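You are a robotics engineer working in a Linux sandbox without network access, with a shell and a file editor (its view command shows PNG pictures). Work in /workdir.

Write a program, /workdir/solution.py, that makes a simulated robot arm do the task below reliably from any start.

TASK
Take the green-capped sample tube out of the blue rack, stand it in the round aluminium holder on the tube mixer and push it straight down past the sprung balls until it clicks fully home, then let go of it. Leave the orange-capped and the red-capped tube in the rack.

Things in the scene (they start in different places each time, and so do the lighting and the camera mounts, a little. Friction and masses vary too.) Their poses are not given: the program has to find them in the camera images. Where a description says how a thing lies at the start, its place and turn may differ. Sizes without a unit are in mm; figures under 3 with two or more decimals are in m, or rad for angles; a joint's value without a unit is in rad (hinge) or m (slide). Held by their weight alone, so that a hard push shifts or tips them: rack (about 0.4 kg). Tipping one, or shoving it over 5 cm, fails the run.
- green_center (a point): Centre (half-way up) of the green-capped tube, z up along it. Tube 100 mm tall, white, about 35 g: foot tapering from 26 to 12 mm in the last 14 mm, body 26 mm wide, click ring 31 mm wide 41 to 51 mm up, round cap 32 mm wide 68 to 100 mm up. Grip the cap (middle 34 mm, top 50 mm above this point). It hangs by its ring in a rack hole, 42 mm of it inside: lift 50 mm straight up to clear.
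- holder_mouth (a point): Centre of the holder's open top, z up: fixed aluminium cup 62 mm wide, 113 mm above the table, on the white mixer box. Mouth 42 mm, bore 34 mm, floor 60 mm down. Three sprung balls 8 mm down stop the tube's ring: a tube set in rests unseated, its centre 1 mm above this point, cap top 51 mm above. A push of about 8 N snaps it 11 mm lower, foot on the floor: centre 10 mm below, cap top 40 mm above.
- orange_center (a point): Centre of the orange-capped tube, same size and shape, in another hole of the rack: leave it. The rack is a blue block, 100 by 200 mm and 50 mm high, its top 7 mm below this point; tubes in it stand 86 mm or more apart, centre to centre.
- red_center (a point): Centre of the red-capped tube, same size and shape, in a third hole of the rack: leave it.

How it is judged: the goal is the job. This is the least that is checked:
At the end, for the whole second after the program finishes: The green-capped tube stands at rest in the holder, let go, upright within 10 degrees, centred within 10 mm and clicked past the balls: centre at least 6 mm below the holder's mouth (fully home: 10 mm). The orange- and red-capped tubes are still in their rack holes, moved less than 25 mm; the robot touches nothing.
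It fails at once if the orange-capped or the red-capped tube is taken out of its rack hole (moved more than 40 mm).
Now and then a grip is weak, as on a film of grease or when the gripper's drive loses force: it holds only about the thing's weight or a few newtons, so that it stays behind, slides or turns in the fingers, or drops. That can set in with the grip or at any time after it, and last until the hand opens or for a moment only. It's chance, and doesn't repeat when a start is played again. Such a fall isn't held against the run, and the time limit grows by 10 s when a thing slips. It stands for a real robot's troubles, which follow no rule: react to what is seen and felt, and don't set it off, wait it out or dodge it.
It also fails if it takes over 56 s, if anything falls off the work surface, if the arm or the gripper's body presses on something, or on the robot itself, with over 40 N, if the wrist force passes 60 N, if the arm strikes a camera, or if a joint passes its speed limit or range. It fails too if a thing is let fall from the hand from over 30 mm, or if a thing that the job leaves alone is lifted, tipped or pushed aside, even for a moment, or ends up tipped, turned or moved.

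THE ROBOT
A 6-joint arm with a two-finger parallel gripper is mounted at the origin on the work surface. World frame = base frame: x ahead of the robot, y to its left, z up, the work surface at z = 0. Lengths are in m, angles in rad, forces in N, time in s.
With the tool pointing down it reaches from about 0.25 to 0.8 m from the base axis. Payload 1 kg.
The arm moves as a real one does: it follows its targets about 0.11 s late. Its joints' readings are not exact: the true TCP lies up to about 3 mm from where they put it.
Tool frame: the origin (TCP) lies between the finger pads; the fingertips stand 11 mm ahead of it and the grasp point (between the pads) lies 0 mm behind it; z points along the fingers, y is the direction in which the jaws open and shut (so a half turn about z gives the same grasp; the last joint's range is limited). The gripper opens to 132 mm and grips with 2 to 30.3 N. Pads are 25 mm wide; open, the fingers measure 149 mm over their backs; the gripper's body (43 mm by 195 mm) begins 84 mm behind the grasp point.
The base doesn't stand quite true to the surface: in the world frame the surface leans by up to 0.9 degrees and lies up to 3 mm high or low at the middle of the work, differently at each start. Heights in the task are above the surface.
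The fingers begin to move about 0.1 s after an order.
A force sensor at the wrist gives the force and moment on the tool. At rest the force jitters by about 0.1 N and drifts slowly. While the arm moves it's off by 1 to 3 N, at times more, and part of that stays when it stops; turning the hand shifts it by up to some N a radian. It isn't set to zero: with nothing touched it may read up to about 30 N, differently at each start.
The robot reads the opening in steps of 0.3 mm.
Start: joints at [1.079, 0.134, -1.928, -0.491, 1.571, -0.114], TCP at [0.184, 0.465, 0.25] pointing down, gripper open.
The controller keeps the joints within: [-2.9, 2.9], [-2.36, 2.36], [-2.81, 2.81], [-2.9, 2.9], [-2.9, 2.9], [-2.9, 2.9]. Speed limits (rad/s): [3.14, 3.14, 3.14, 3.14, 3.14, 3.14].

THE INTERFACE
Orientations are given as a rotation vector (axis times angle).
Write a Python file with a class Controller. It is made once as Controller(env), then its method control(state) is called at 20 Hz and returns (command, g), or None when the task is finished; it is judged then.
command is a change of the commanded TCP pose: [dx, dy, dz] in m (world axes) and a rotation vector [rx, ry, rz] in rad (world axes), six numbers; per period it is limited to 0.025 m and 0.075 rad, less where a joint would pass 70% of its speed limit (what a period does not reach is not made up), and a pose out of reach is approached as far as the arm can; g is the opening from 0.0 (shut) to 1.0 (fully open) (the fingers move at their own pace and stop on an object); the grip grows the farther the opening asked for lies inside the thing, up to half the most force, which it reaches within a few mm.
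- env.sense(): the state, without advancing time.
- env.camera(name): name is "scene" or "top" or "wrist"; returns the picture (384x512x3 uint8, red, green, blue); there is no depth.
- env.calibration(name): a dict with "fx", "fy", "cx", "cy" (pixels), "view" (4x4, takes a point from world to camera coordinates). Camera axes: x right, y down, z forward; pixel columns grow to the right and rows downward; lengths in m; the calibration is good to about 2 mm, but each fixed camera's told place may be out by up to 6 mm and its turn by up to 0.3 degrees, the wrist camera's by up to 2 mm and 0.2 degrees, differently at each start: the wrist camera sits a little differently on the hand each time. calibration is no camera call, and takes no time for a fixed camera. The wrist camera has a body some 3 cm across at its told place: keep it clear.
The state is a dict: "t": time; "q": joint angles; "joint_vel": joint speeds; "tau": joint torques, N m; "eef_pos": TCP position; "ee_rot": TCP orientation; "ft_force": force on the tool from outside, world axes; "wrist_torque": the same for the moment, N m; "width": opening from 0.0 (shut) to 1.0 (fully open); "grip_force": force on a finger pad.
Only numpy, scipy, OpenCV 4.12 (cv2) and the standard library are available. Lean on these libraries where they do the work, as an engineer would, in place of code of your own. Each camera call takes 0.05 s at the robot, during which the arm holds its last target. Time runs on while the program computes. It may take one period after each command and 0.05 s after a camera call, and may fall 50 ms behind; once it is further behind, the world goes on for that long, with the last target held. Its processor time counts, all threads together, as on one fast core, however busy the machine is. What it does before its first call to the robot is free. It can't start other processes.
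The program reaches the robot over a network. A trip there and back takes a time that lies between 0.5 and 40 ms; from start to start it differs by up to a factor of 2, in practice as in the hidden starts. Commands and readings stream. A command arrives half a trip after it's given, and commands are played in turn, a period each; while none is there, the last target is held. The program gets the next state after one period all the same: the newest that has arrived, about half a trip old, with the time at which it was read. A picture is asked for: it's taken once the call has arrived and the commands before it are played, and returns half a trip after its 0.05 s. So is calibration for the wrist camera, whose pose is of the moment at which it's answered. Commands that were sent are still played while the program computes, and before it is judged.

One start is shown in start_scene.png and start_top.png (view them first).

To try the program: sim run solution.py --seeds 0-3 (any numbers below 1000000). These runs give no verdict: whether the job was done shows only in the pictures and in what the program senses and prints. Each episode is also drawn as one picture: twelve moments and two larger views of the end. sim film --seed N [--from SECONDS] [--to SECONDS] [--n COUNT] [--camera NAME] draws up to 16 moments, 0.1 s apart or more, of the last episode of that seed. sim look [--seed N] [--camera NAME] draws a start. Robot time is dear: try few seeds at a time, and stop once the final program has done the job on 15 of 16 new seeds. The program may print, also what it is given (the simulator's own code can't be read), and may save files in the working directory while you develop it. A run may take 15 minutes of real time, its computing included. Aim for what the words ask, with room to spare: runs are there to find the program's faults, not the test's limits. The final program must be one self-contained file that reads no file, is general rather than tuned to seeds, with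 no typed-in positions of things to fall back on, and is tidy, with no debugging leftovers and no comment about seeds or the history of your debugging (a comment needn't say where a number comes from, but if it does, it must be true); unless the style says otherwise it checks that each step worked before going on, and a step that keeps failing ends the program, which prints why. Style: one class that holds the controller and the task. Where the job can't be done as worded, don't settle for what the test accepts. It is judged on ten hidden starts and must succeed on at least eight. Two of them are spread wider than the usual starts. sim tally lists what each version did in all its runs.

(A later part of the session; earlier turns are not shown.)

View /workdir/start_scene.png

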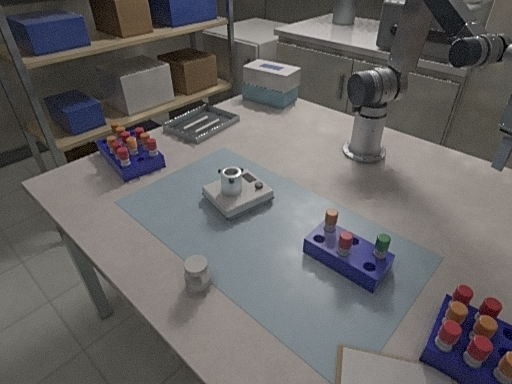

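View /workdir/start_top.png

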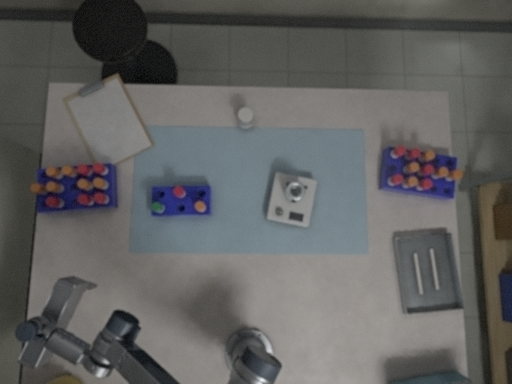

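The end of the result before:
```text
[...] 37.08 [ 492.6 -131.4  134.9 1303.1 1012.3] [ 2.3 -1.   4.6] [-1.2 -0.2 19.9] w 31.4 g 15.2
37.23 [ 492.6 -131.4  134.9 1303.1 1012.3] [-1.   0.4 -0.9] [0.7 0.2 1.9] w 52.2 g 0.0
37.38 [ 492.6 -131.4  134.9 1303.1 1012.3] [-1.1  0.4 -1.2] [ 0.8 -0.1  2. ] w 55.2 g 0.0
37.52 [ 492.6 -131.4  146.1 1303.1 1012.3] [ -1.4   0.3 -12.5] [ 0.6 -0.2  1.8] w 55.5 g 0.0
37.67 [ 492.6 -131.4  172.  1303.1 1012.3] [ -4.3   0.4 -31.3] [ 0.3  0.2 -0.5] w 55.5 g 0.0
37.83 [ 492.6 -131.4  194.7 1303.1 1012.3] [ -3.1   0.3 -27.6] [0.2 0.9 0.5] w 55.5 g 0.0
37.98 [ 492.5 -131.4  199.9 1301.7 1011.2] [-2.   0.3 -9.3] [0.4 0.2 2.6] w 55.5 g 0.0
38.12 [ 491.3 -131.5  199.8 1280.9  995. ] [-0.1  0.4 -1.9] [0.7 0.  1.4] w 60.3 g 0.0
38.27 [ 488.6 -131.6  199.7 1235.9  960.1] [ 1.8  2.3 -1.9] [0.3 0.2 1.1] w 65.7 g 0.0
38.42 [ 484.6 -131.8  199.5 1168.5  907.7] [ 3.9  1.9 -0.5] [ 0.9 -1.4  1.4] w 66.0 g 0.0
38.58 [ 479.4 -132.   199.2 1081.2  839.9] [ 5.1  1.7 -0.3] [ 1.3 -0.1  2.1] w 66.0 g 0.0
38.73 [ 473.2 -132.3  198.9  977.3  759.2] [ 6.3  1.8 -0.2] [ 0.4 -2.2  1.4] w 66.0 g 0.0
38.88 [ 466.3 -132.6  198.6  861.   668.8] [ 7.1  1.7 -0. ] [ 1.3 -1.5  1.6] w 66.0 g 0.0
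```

```bash
cd /workdir; cat > ed.py <<'E'
s=open('solution.py').read()
def rep(a,b):
    global s
    assert s.count(a)==1,(s.count(a),a); s=s.replace(a,b)
def between(a,b,new):
    global s
    i=s.index(a); j=s.index(b,i); s=s[:i]+new+s[j:]
def save(): open('solution.py','w').write(s)
E
python3 - <<'E'
from ed import *
rep('def fit_fallen_tube(views, patches, guess):\n    """The tube\'s place and direction, and the misfit between the views."""',
    'def fit_fallen_tube(views, patches, guess, lowest):\n    """The tube\'s place and direction, and the misfit between the views, the first being from above."""')
rep('''    axis = fit_fallen_axis(views[:2], guess)
''','''    axis = fit_fallen_axis(views[:1], on_level(views[0], patches[0].mean(axis=0), max(guess[2], lowest)))
''')
rep('''    return Tube(fit.x, fit_fallen_axis(views, fit.x)), np.abs(fit.fun).max()
''','''    cap = on_level(views[0], patches[0].mean(axis=0), max(fit.x[2], lowest))
    return Tube(cap, fit_fallen_axis(views, cap)), np.abs(fit.fun).max()
''')
rep('''        tube, misfit = fit_fallen_tube(views, patches, centre)
        return (tube, tube.cap) if misfit < 0.002 else (None, None)''','''        tube, misfit = fit_fallen_tube(views, patches, centre, self.mouth[2] - MOUTH_HEIGHT + CAP_RADIUS)
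        return tube if misfit < 0.004 else None, tube.cap''')
rep("< 0.15 and guess[2] > self.mouth[2]","< 0.12")
rep('''> 3 or not -0.01 < centre[2] < 0.2:''','''> 6 or not -0.04 < centre[2] < 0.2:''')
between("    def slanted_grasp","    def overhead_grasp",'''    def slanted_grasp(self, tube, clearance):
        """A clear grasp from over the cap's end that lets the hand stand the tube up, or None."""
        lean = np.arccos(tube.axis[2])
        for sign in (-1, 1):
            yaw = np.arctan2(sign * tube.axis[1], sign * tube.axis[0])
            for slant in np.minimum(lean, np.radians([45, 37, 28])):
                pose = np.r_[tube.cap + (fingertip_drop(slant) - 0.012) * UP, yaw, sign * slant]
                lifted = np.r_[pose[:2], CARRY_HEIGHT, pose[3:]]
                room = clearance(pose, 2 * CAP_RADIUS + JAW_PLAY)
                if room > 0.003 and lean - slant < np.radians(65) and reachable(pose) and reachable(lifted):
                    return Grasp(pose, 2 * CAP_RADIUS, room, sign * (slant - lean))
        return None

''')
rep('namedtuple("Grasp", "pose width clearance")','namedtuple("Grasp", "pose width clearance upright_tilt", defaults=(2 * CAP_RADIUS, 0.0, 0.0))')
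rep('''        grasp = Grasp(np.r_[tube.cap, 0, 0], 2 * CAP_RADIUS, 0.0)
        return (yield from self.bring_to_holder(tube, grasp, 0.0))''','''        return (yield from self.bring_to_holder(tube, Grasp(np.r_[tube.cap, 0, 0])))''')
rep("Grasp(np.r_[tube.cap, 0, 0], 2 * CAP_RADIUS, 0.0)","Grasp(np.r_[tube.cap, 0, 0])")
rep("self.bring_to_holder(tube, grasp, grasp.pose[4] + np.arccos(tube.axis[2]))","self.bring_to_holder(tube, grasp)")
rep("def bring_to_holder(self, tube, grasp, tilt):","def bring_to_holder(self, tube, grasp):")
rep('''CARRY_HEIGHT, 0, tilt]
        if tilt:''','''CARRY_HEIGHT, 0, grasp.upright_tilt]
        if grasp.upright_tilt:''')
rep("clearance(pose, width + 0.024)","clearance(pose, width + JAW_PLAY)")
rep("grasp.width + 0.024","grasp.width + JAW_PLAY")
rep("* JAW_SPAN + 0.024","* JAW_SPAN + JAW_PLAY")
rep("JAW_SPAN = 0.132\n","JAW_SPAN = 0.132\nJAW_PLAY = 0.024\n")
rep('''            finger, body = finger.reshape(3, -1).T, body.reshape(3, -1).T
            points = pose[:3] + orientation(pose).apply(np.r_[finger, finger * [1, -1, 1], body])
''','''            camera = np.mgrid[-0.02:0.02:3j, -0.02:0.02:3j, -0.02:0.02:3j]
            finger, body, camera = (part.reshape(3, -1).T for part in (finger, body, camera))
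            hand = np.r_[finger, finger * [1, -1, 1], body, camera + self.camera_mount]
            points = pose[:3] + orientation(pose).apply(hand)
''')
save()
E
cat > topple.py <<'E'

_bring=Base.bring_to_holder
def bring(s,tube,grasp):
    if getattr(s,'toppled',False):
        print('   grasp',grasp)
        return (yield from _bring(s,tube,grasp))
    s.toppled=True
    rng=np.random.default_rng(int(s.key)+SALT)
    cl=s.map_obstacles()
    for _ in range(300):
        u=rng.uniform(.12,.85); xy=tube.cap[:2]+u*(s.mouth[:2]-tube.cap[:2])
        floor=0.011-cl(np.r_[xy,0.022,0,0],0.0) if False else None
        p=np.r_[xy,0.0,rng.uniform(-1,1),rng.uniform(-.25,.25)]
        for base in (0,.05):
            p[2]=base+.084+.008
            foot=p[:3]+orientation(p).apply([0,0,.075])
            if cl(np.r_[foot[:2],foot[2]+(.0 if base else .0),0,0]+[0,0,0,0,0],0.006)>(-.1) and cl(p,.056)>.005 and FOOT(s,foot,base): break
        else: continue
        break
    print('   laying at',p,u)
    yield from s.take(grasp); yield from s.lift(grasp)
    t=s.state['t']
    yield from s.move(np.r_[p[:2],s.pose[2],p[3:]]); yield from s.move(p+[0,0,.008,0,0]); yield from s.open_fingers()
    print('   test detour %.1f s'%(s.state['t']-t))
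    raise RuntimeError('TEST topple')
def FOOT(s,foot,base):
    H=s.map_obstacles().__closure__
    heights=[c.cell_contents for c in H if isinstance(c.cell_contents,np.ndarray)][0]
    i=((foot[1::-1]-s.mouth[1::-1]+.7)/.004).round().astype(int)
    w=heights[i[0]-4:i[0]+5,i[1]-4:i[1]+5]; W=heights[i[0]-16:i[0]+17,i[1]-16:i[1]+17]
    return (w.max()<0 and W.max()>0) if base==0 else (w.min()==w.max()==.05)
Base.bring_to_holder=bring
_og=Base.overhead_grasp
def og(s,t,c):
    r=_og(s,t,c); print('   overhead',r); return r
Base.overhead_grasp=og
E
(cat solution.py wrap.py; echo "SALT=0"; cat topple.py) > dev.py; sim run dev.py --seeds 14-17
```

```text
seed 14: ran (40.92 s, 0.05 s of it while the program computed)
  peaks (forces smoothed over 0.04 s; joint_speed as a share of its limit): {'wrist_N': 5.93, 'joint_speed': 0.54}
  printed:
    key 16875
       circ 0.92   circ 0.59   circ 0.47   circ 0.49   circ 0.48   circ 0.49  4.4 s  The holder's mouth is at [0.5412 0.1682 0.1131].
       cap [ 0.5896 -0.0772  0.0935] misfit 0.21
      6.6 s  Step 'move standing tube', try 1.
       laying at [ 0.5807 -0.0321  0.142  -0.9666 -0.2042] 0.18385922457541987
       hand 0.2 313   hand 0.1 313   hand 0.2 312   test detour 2.3 s
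     13.2 s  Trouble: TEST topple.
       cap [0.539  0.0464 0.0054] misfit 1.48
       fallen [0.5391 0.0466 0.0182] az 116 el 8 misfit 0.18
     17.4 s  Step 'move fallen tube', try 1.
       overhead Grasp(pose=array([ 0.5547,  0.0145,  0.0162, -1.117 ,  0.    ]), width=0.031, clearance=np.float64(0.02520284099939508), upright_tilt=0.0)
       hand -0.1 383   hand -0.9 383   hand 0.0 383   cap [0.3045 0.1236 0.003 ] misfit 1.53
       fallen [0.3044 0.124  0.0163] az 110 el 8 misfit 0.30
     31.8 s  Step 'move fallen tube', try 2.
       grasp Grasp(pose=array([ 0.3044,  0.124 ,  0.021 , -1.2217, -0.7854]), width=0.032, clearance=np.float64(0.024343888464011747), upright_tilt=np.float64(0.6457718232379019))
     31.8 s  Trouble: the way to [0.304 0.124 0.16 ] is out of reach.
       cap [0.3047 0.1235 0.0032] misfit 1.49
       fallen [0.3047 0.1237 0.0161] az 110 el 8 misfit 0.42
     35.6 s  Step 'move fallen tube', try 3.
       grasp Grasp(pose=array([ 0.3047,  0.1237,  0.0207, -1.2217, -0.7854]), width=0.032, clearance=np.float64(0.02411260940735637), upright_tilt=np.float64(0.6457718232379019))
     35.6 s  Trouble: the way to [0.305 0.124 0.16 ] is out of reach.
       cap [0.3045 0.1235 0.0025] misfit 1.45
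       fallen [0.3047 0.1237 0.0161] az 110 el 8 misfit 0.41
     39.6 s  Giving up: 'move fallen tube' did not work in 3 tries.
seed 15: ran (32.5 s)
  peaks (forces smoothed over 0.04 s; joint_speed as a share of its limit): {'wrist_N': 21.16, 'joint_speed': 0.4}
  printed:
    key 9165
       circ 0.94   circ 0.66   circ 0.52   circ 0.47   circ 0.53   circ 0.5  5.2 s  The holder's mouth is at [ 0.5368 -0.2125  0.1109].
       cap [0.4929 0.2767 0.0928] misfit 0.25
      8.4 s  Step 'move standing tube', try 1.
       laying at [ 0.5253 -0.0849  0.092  -0.8503 -0.0343] 0.7391472239947213
       hand -2.1 312   hand -2.0 311   hand -2.0 313   test detour 2.8 s
     15.4 s  Trouble: TEST topple.
       cap [ 0.5245 -0.0899  0.0835] misfit 0.77
     18.8 s  Step 'move standing tube', try 2.
       grasp Grasp(pose=array([ 0.5245, -0.0899,  0.0835,  0.    ,  0.    ]), width=0.032, clearance=0.0, upright_tilt=0.0)
       hand -2.1 309   hand -2.0 309   hand -2.0 309   hand -2.2 309   cap [ 0.5359 -0.2126  0.134 ] misfit 0.31
     31.1 s  The cap's top is 39.0 mm above the mouth.
     31.1 s  Done: the tube is home and let go.
seed 16: ran (35.99 s)
  peaks (forces smoothed over 0.04 s; joint_speed as a share of its limit): {'wrist_N': 12.78, 'joint_speed': 0.42}
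  printed:
    key 22567
       circ 0.86   circ 0.62   circ 0.44   circ 0.44   circ 0.47   circ 0.47  4.0 s  The holder's mouth is at [0.5178 0.1765 0.1151].
       cap [ 0.5336 -0.2596  0.0984] misfit 0.17
      7.0 s  Step 'move standing tube', try 1.
       laying at [ 0.5261 -0.0513  0.092   0.0047  0.2199] 0.4776371465634012
       hand -1.3 312   hand -1.2 312   hand -1.1 312   test detour 2.2 s
     13.4 s  Trouble: TEST topple.
       cap [ 0.6096 -0.0394  0.0176] misfit 1.40
       fallen [ 0.6101 -0.0389  0.0237] az 10 el 4 misfit 0.20
     17.0 s  Step 'move fallen tube', try 1.
       grasp Grasp(pose=array([ 0.6101, -0.0389,  0.028 ,  0.1745,  0.6458]), width=0.032, clearance=np.float64(0.031651343105911216), upright_tilt=np.float64(-0.8552113334772216))
       hand -0.4 297   hand -0.4 297   hand -0.6 297   hand -0.5 296   cap [0.5198 0.1752 0.1398] misfit 0.27
     34.6 s  The cap's top is 40.7 mm above the mouth.
     34.6 s  Done: the tube is home and let go.
seed 17: stopped at 56.00 s: out of time (56.0 s, 0.05 s of it while the program computed)
  peaks (forces smoothed over 0.04 s; joint_speed as a share of its limit): {'wrist_N': 21.65, 'joint_speed': 0.44}
  printed:
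    key 12635
       circ 0.84   circ 0.65   circ 0.52   circ 0.48   circ 0.53   circ 0.47  5.0 s  The holder's mouth is at [ 0.5018 -0.1906  0.113 ].
       cap [0.6217 0.0376 0.0964] misfit 0.15
      7.2 s  Step 'move standing tube', try 1.
       laying at [ 0.5782 -0.0452  0.092   0.9061  0.1763] 0.3626696275281316
       hand -0.2 311   hand -0.3 311   hand -0.7 311   test detour 2.4 s
     13.8 s  Trouble: TEST topple.
       cap [ 0.7367 -0.1826  0.0133] misfit 1.40
       fallen [ 0.7369 -0.1822  0.0212] az 18 el 4 misfit 0.05
     20.3 s  Step 'move fallen tube', try 1.
       overhead Grasp(pose=array([ 0.7028, -0.1933,  0.0217,  0.3142,  0.    ]), width=0.031, clearance=np.float64(0.030738043074551066), upright_tilt=0.0)
       hand 0.1 230   hand 0.3 230   hand -0.4 230   cap [ 0.3421 -0.3817  0.0075] misfit 1.51
       fallen [ 0.3425 -0.3812  0.016 ] az 38 el 4 misfit 0.08
     34.0 s  Step 'move fallen tube', try 2.
       grasp Grasp(pose=array([ 0.3425, -0.3812,  0.0206, -2.4784, -0.7854]), width=0.032, clearance=np.float64(0.024009698423977037), upright_tilt=np.float64(0.7155849933176752))
       hand -0.2 307   hand -0.9 307   hand 0.1 300 45.8 s  Trouble: the tube slips in the fingers.
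       cap [ 0.3414 -0.3811  0.0072] misfit 1.51
       fallen [ 0.3417 -0.3807  0.0162] az 40 el 0 misfit 0.06
     52.1 s  Step 'move fallen tube', try 3.
       grasp Grasp(pose=array([ 0.3417, -0.3807,  0.0208, -2.4435, -0.7854]), width=0.032, clearance=np.float64(0.02420957835014825), upright_tilt=np.float64(0.7853981633974483))
seed 14 drawn, picture: /workdir/pics/film_23_14.png
seed 15 drawn, picture: /workdir/pics/film_23_15.png
seed 16 drawn, picture: /workdir/pics/film_23_16.png
seed 17 drawn, picture: /workdir/pics/film_23_17.png
4 run
```

```bash
cd /workdir; python3 ims.py 12635:20:46 16875:17:29; python3 - <<'E'
import pickle,numpy as np
rec,log=pickle.load(open('/workdir/data/r_12635.pkl','rb'))
print([round(l[0]['grip_force'],1) for l in log if 38<l[0]['t']<45][::3])
E
```

View /workdir/m.png

```text
[0.0, 0.0, 0.0, 0.0, 0.0, 0.0, 0.0, 0.0, 0.0, 0.0, 0.0, 15.1, 15.1, 15.1, 15.1, 15.1, 15.1, 15.1, 15.1, 15.1, 15.1, 15.1, 15.1, 15.1, 15.1, 15.1, 15.1, 15.1, 15.1, 15.1, 15.1, 15.1, 15.1, 15.1, 15.1, 15.1, 15.1, 15.1, 15.1, 15.1, 15.1, 15.1, 15.1, 15.1, 15.1, 15.1]
```

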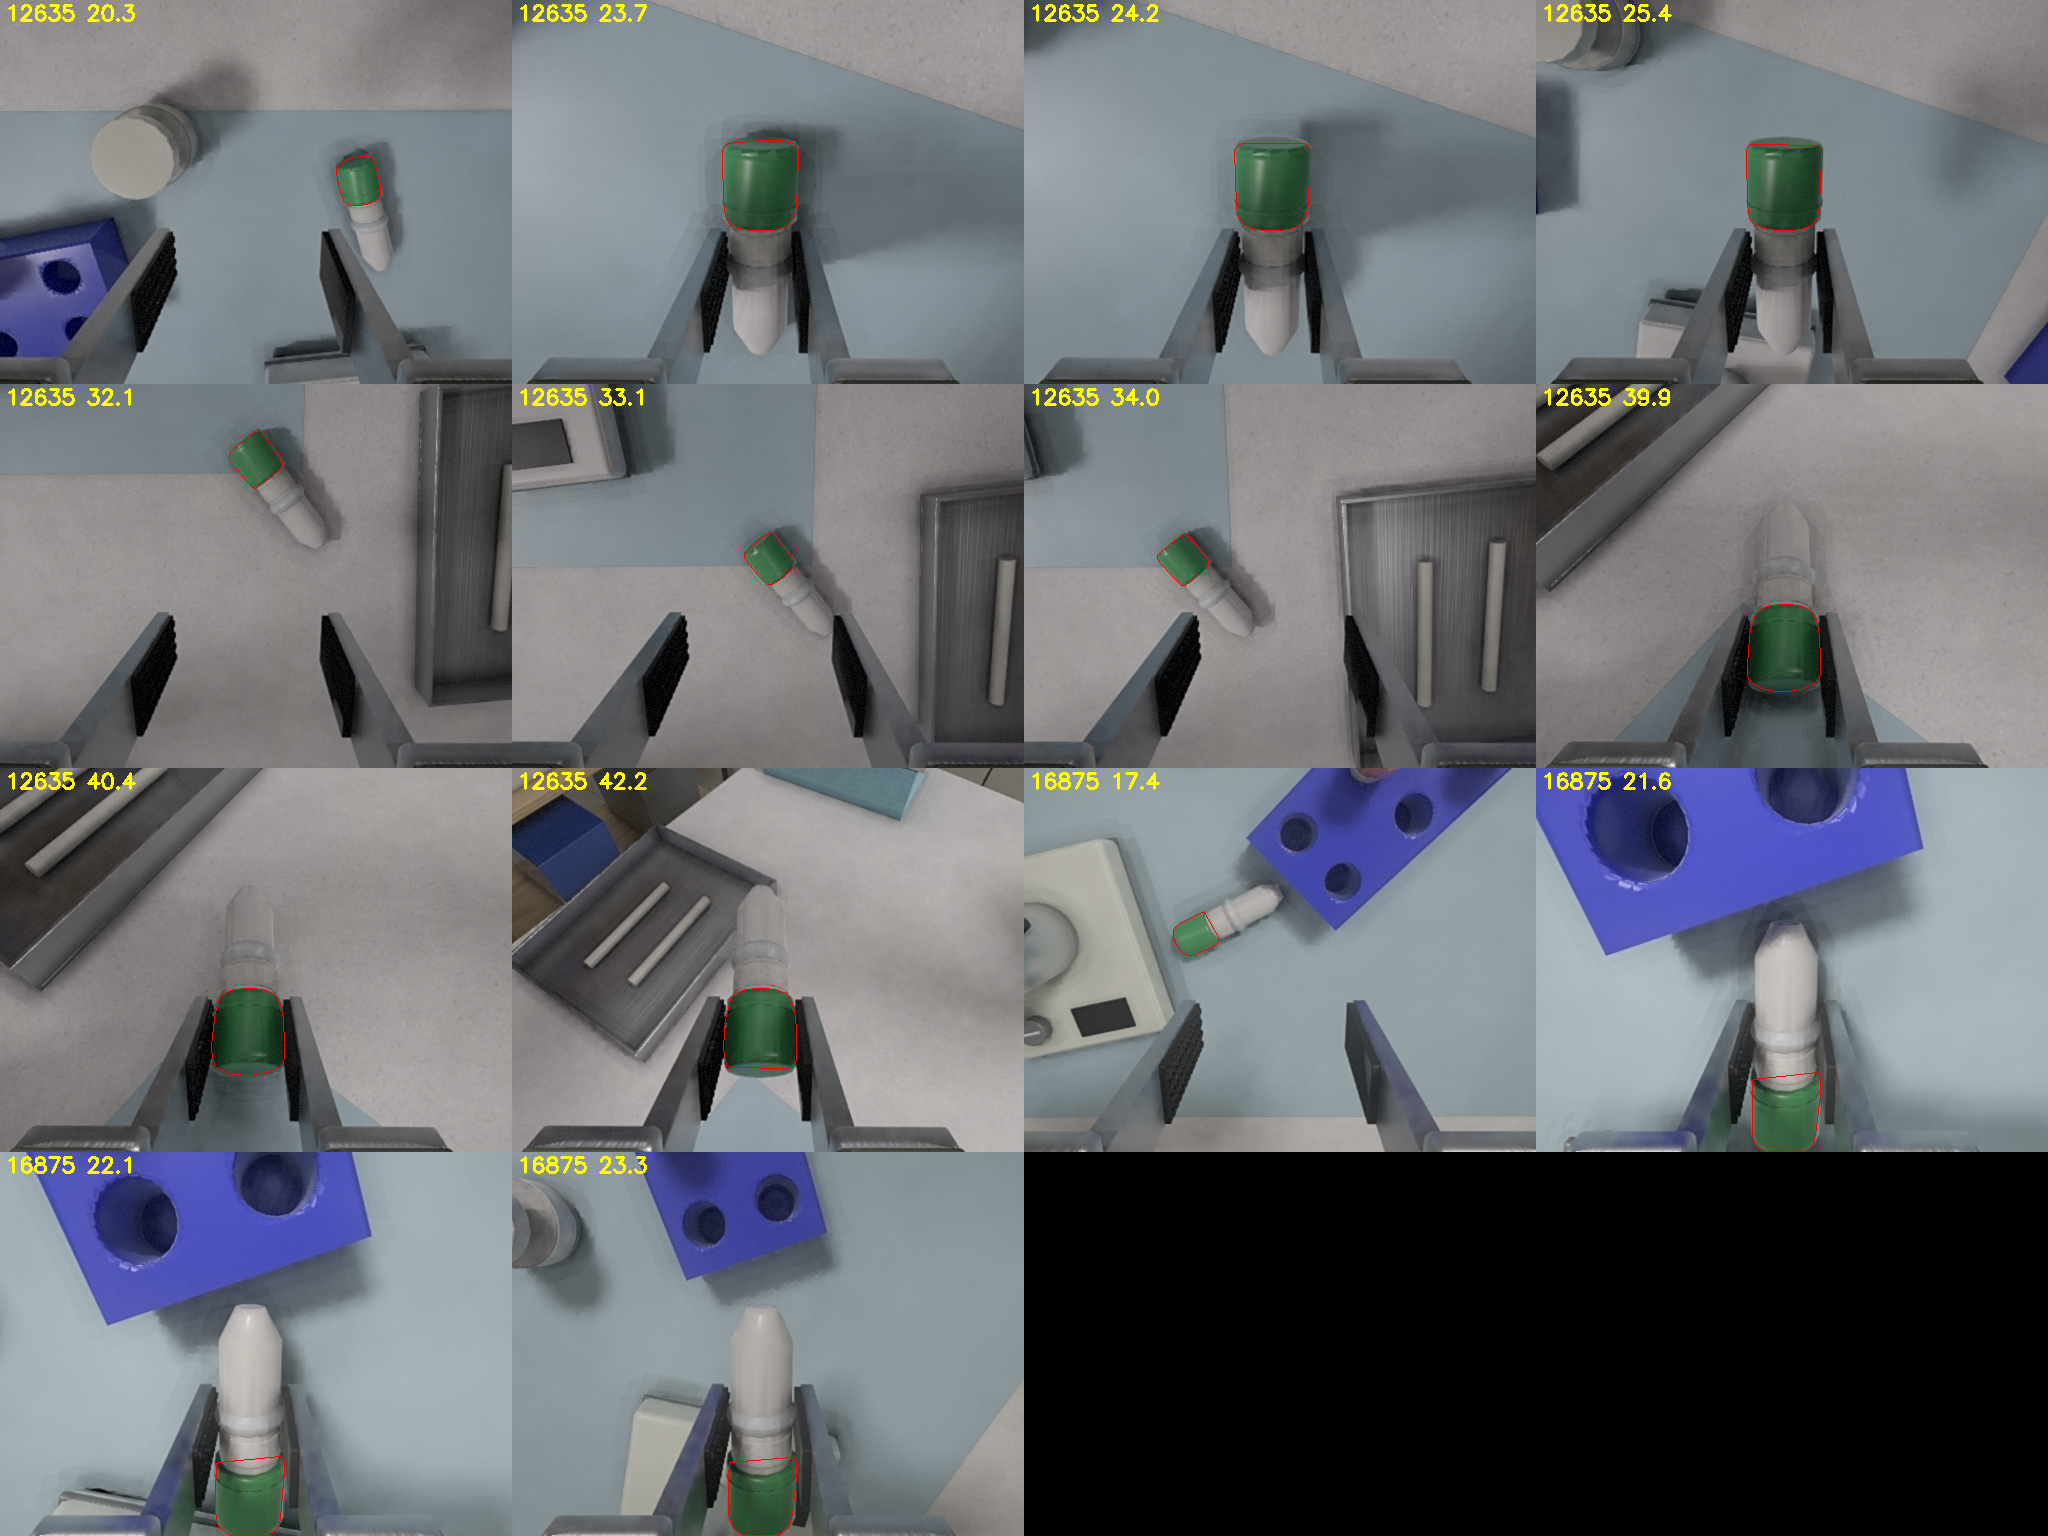

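```bash
cd /workdir; python3 - <<'E'
from ed import *
rep('''def fingertip_drop''','''def route_reachable(*poses):
    """Whether the straight lines from each pose to the next stay within reach."""
    return all(reachable(start + share * (goal - start))
               for start, goal in zip(poses, poses[1:]) for share in (1, 0.75, 0.5, 0.25))


def at_height(pose, height):
    return np.r_[pose[:2], height, pose[3:]]


def fingertip_drop''')
rep('''        if not all(reachable(start + share * change) for share in (0.25, 0.5, 0.75, 1)):''','''        if not route_reachable(start, goal):''')
rep('''"pose width clearance upright_tilt", defaults=(2 * CAP_RADIUS, 0.0, 0.0))''','''"pose width clearance", defaults=(2 * CAP_RADIUS, 0.0))''')
between("    def move_standing_tube","        yield from self.take(grasp)\n        yield from self.lift(grasp)",'''    def move_standing_tube(self, tube):
        hover = np.r_[self.mouth[:2], CARRY_HEIGHT, 0, 0]
        return (yield from self.bring_to_holder(Grasp(np.r_[tube.cap, 0, 0]), hover))

    def push_again(self, tube):
        yield from self.take(Grasp(np.r_[tube.cap, 0, 0]))
        return (yield from self.push_home(self.state["ft_force"]))

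    def move_fallen_tube(self, tube):
        """Take the cap at a slant and turn the tube upright; where there's no room, shift it first."""
        clearance = self.map_obstacles()
        plan = self.plan_slanted_grasp(tube, clearance, self.pose)
        if plan is not None:
            return (yield from self.bring_to_holder(*plan))
        grasp = self.plan_overhead_grasp(tube, clearance)
        pose, laid = self.plan_laying_down(tube, grasp, clearance)
        yield from self.take(grasp)
        yield from self.lift(grasp, max(VIEW_HEIGHT, tube.cap[2] + 0.09))
        yield from self.set_down(pose)
        return laid.cap

    def bring_to_holder(self, grasp, hover):
        """Carry the tube to the pose that holds it upright over the holder, and put it in."""
''')
between("    def shift_into_the_open","    # Choosing a grasp","")
rep("    # Choosing a grasp on a fallen tube","    # Planning for a fallen tube")
between("    def slanted_grasp","        \"\"\"The roomiest",'''    def plan_slanted_grasp(self, tube, clearance, start):
        """A clear grasp from over the cap's end and the pose that stands the tube over the holder, or None."""
        lean = np.arccos(tube.axis[2])
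        tangents = np.arctan2(self.mouth[1], self.mouth[0]) + np.array([-1, 1]) * np.pi / 2
        for sign in sorted((-1, 1), key=lambda sign: -sign * tube.axis[0]):
            yaw = np.arctan2(sign * tube.axis[1], sign * tube.axis[0])
            for slant in np.minimum(lean, np.radians([45, 37, 28])):
                pose = np.r_[tube.cap + (fingertip_drop(slant) - 0.012) * UP, yaw, sign * slant]
                hover_yaw = tangents[np.abs(tangents - yaw).argmin()] if slant < lean else 0
                hover = np.r_[self.mouth[:2], CARRY_HEIGHT, hover_yaw, sign * (slant - lean)]
                hover[:2] -= (orientation(hover) * orientation(pose).inv()).apply(tube.cap - pose[:3])[:2]
                room = clearance(pose, 2 * CAP_RADIUS + JAW_PLAY)
                route = start, at_height(pose, start[2]), pose, at_height(pose, CARRY_HEIGHT), hover
                if room > 0.003 and lean - slant < np.radians(65) and route_reachable(*route):
                    return Grasp(pose, clearance=room), hover
        return None

    def plan_laying_down(self, tube, grasp, clearance):
        """The nearest hand pose that lays the tube on bare surface, fit for a slanted grasp, and the laid tube."""
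        half_size, step = 0.6, 0.004
        image, to_world = plan_view(self.overview[0], (0.4, 0, 0), half_size, step)
        edges = cv2.Canny(cv2.GaussianBlur(cv2.cvtColor(image, cv2.COLOR_RGB2GRAY), (0, 0), 1), 25, 50)
        bare = cv2.distanceTransform(255 - edges, cv2.DIST_L2, 5) * step > 0.08
        spots = np.insert(10 * np.argwhere(bare[::10, ::10])[:, ::-1], 2, 1, axis=1) @ to_world.T
        spots = spots[np.abs(np.linalg.norm(spots, axis=1) - 0.48) < 0.14]
        heading = np.arctan2(tube.axis[1], tube.axis[0])
        for spot in sorted(spots, key=lambda spot: np.linalg.norm(spot - tube.cap)):
            for turn in np.radians([0, 40, -40, 80, -80]):
                axis = np.array([np.cos(heading + turn), np.sin(heading + turn), 0])
                laid = Tube(spot + (TUBE_LENGTH / 2 - CAP_HALF_LENGTH) * axis + CAP_RADIUS * UP, axis)
                position = laid.cap + Rotation.from_rotvec(turn * UP).apply(grasp.pose[:3] - tube.cap)
                pose = np.r_[position[:2], CAP_RADIUS - 0.004, grasp.pose[3] + turn, 0]
                route = at_height(grasp.pose, VIEW_HEIGHT), at_height(pose, VIEW_HEIGHT), pose
                if (clearance(pose, grasp.width + JAW_PLAY) > 0 and route_reachable(*route)
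                        and self.plan_slanted_grasp(laid, clearance, np.r_[laid.cap[:2], VIEW_HEIGHT, 0, 0])):
                    return pose, laid
        raise RuntimeError("there is no free place to lay the tube")

    def plan_overhead_grasp(self, tube, clearance):
''')
rep('''        _, first_row = self.held_cap()
''','''        _, first_rows = self.held_cap()
''')
rep('''            _, row = self.held_cap()
            if abs(row - first_row) > 4 or''','''            _, rows = self.held_cap()
            # A reflection may shift one edge of the green patch; a slide shifts both.
            if np.abs(rows - first_rows).min() > 3 or''')
rep("and the picture row of its top edge.","and its first and last row in the picture.")
rep('''        return self.camera_mount[1] - ray[1] * self.camera_mount[2] / ray[2], patch[:, 1].max()''','''        return self.camera_mount[1] - ray[1] * self.camera_mount[2] / ray[2], patch[[0, -1], 1]''')
rep("np.r_[grasp.pose[:2], self.pose[2], grasp.pose[3:]]","at_height(grasp.pose, self.pose[2])")
rep("grasp.pose + np.r_[max(0.035, 0.015 - grasp.clearance) * UP, 0, 0]","at_height(grasp.pose, grasp.pose[2] + max(0.035, 0.015 - grasp.clearance))")
rep("np.r_[self.pose[:2], stop, self.pose[3:]]","at_height(self.pose, stop)")
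rep("np.r_[pose[:2], self.pose[2], pose[3:]]","at_height(pose, self.pose[2])")
rep("np.r_[pose[:2], min(self.pose[2], pose[2] + 0.06), pose[3:]]","at_height(pose, min(self.pose[2], pose[2] + 0.06))")
rep("np.r_[self.pose[:2], height, self.pose[3:]]","at_height(self.pose, height)")
save()
w=open('wrap.py').read().replace("'   hand %.1f %d'%(r[0]*1e3,r[1])","'   hand %.1f %d %d'%(r[0]*1e3,*r[1])"); open('wrap.py','w').write(w)
t=open('topple.py').read().replace("def bring(s,tube,grasp):","def bring(s,grasp,hover):").replace("_bring(s,tube,grasp)","_bring(s,grasp,hover)").replace("tube.cap","grasp.pose").replace("overhead_grasp","plan_overhead_grasp")
open('topple.py','w').write(t)
E
cat > edges.py <<'E'
import cv2,numpy as np,pickle, solution as S
rec,log=pickle.load(open('data/r_1579.pkl','rb')); _,M,eye=rec[0][2]
ims=[]
for i in range(0,36,2):
    v=S.View(cv2.imread(f'looks/top_{i}.png')[...,::-1].copy(),M,eye)
    image,tw=S.plan_view(v,(.4,0,0),.6,.004)
    edges=cv2.Canny(cv2.GaussianBlur(cv2.cvtColor(image, cv2.COLOR_RGB2GRAY), (0, 0), 1), 25, 50)
    bare=cv2.distanceTransform(255 - edges, cv2.DIST_L2, 5) * .004 > 0.08
    sp=10*np.argwhere(bare[::10,::10])[:,::-1]; w=np.insert(sp,2,1,axis=1)@tw.T
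    image=image[...,::-1].copy(); image[edges>0]=(0,255,255)
    for p in sp[np.abs(np.linalg.norm(w,axis=1)-.48)<.14]: cv2.circle(image,tuple(map(int,p)),2,(0,0,255),-1)
    ims.append(image)
cv2.imwrite('m.png',np.vstack([np.hstack(ims[i:i+6]) for i in range(0,18,6)]))
E
python3 edges.py
```

View /workdir/m.png

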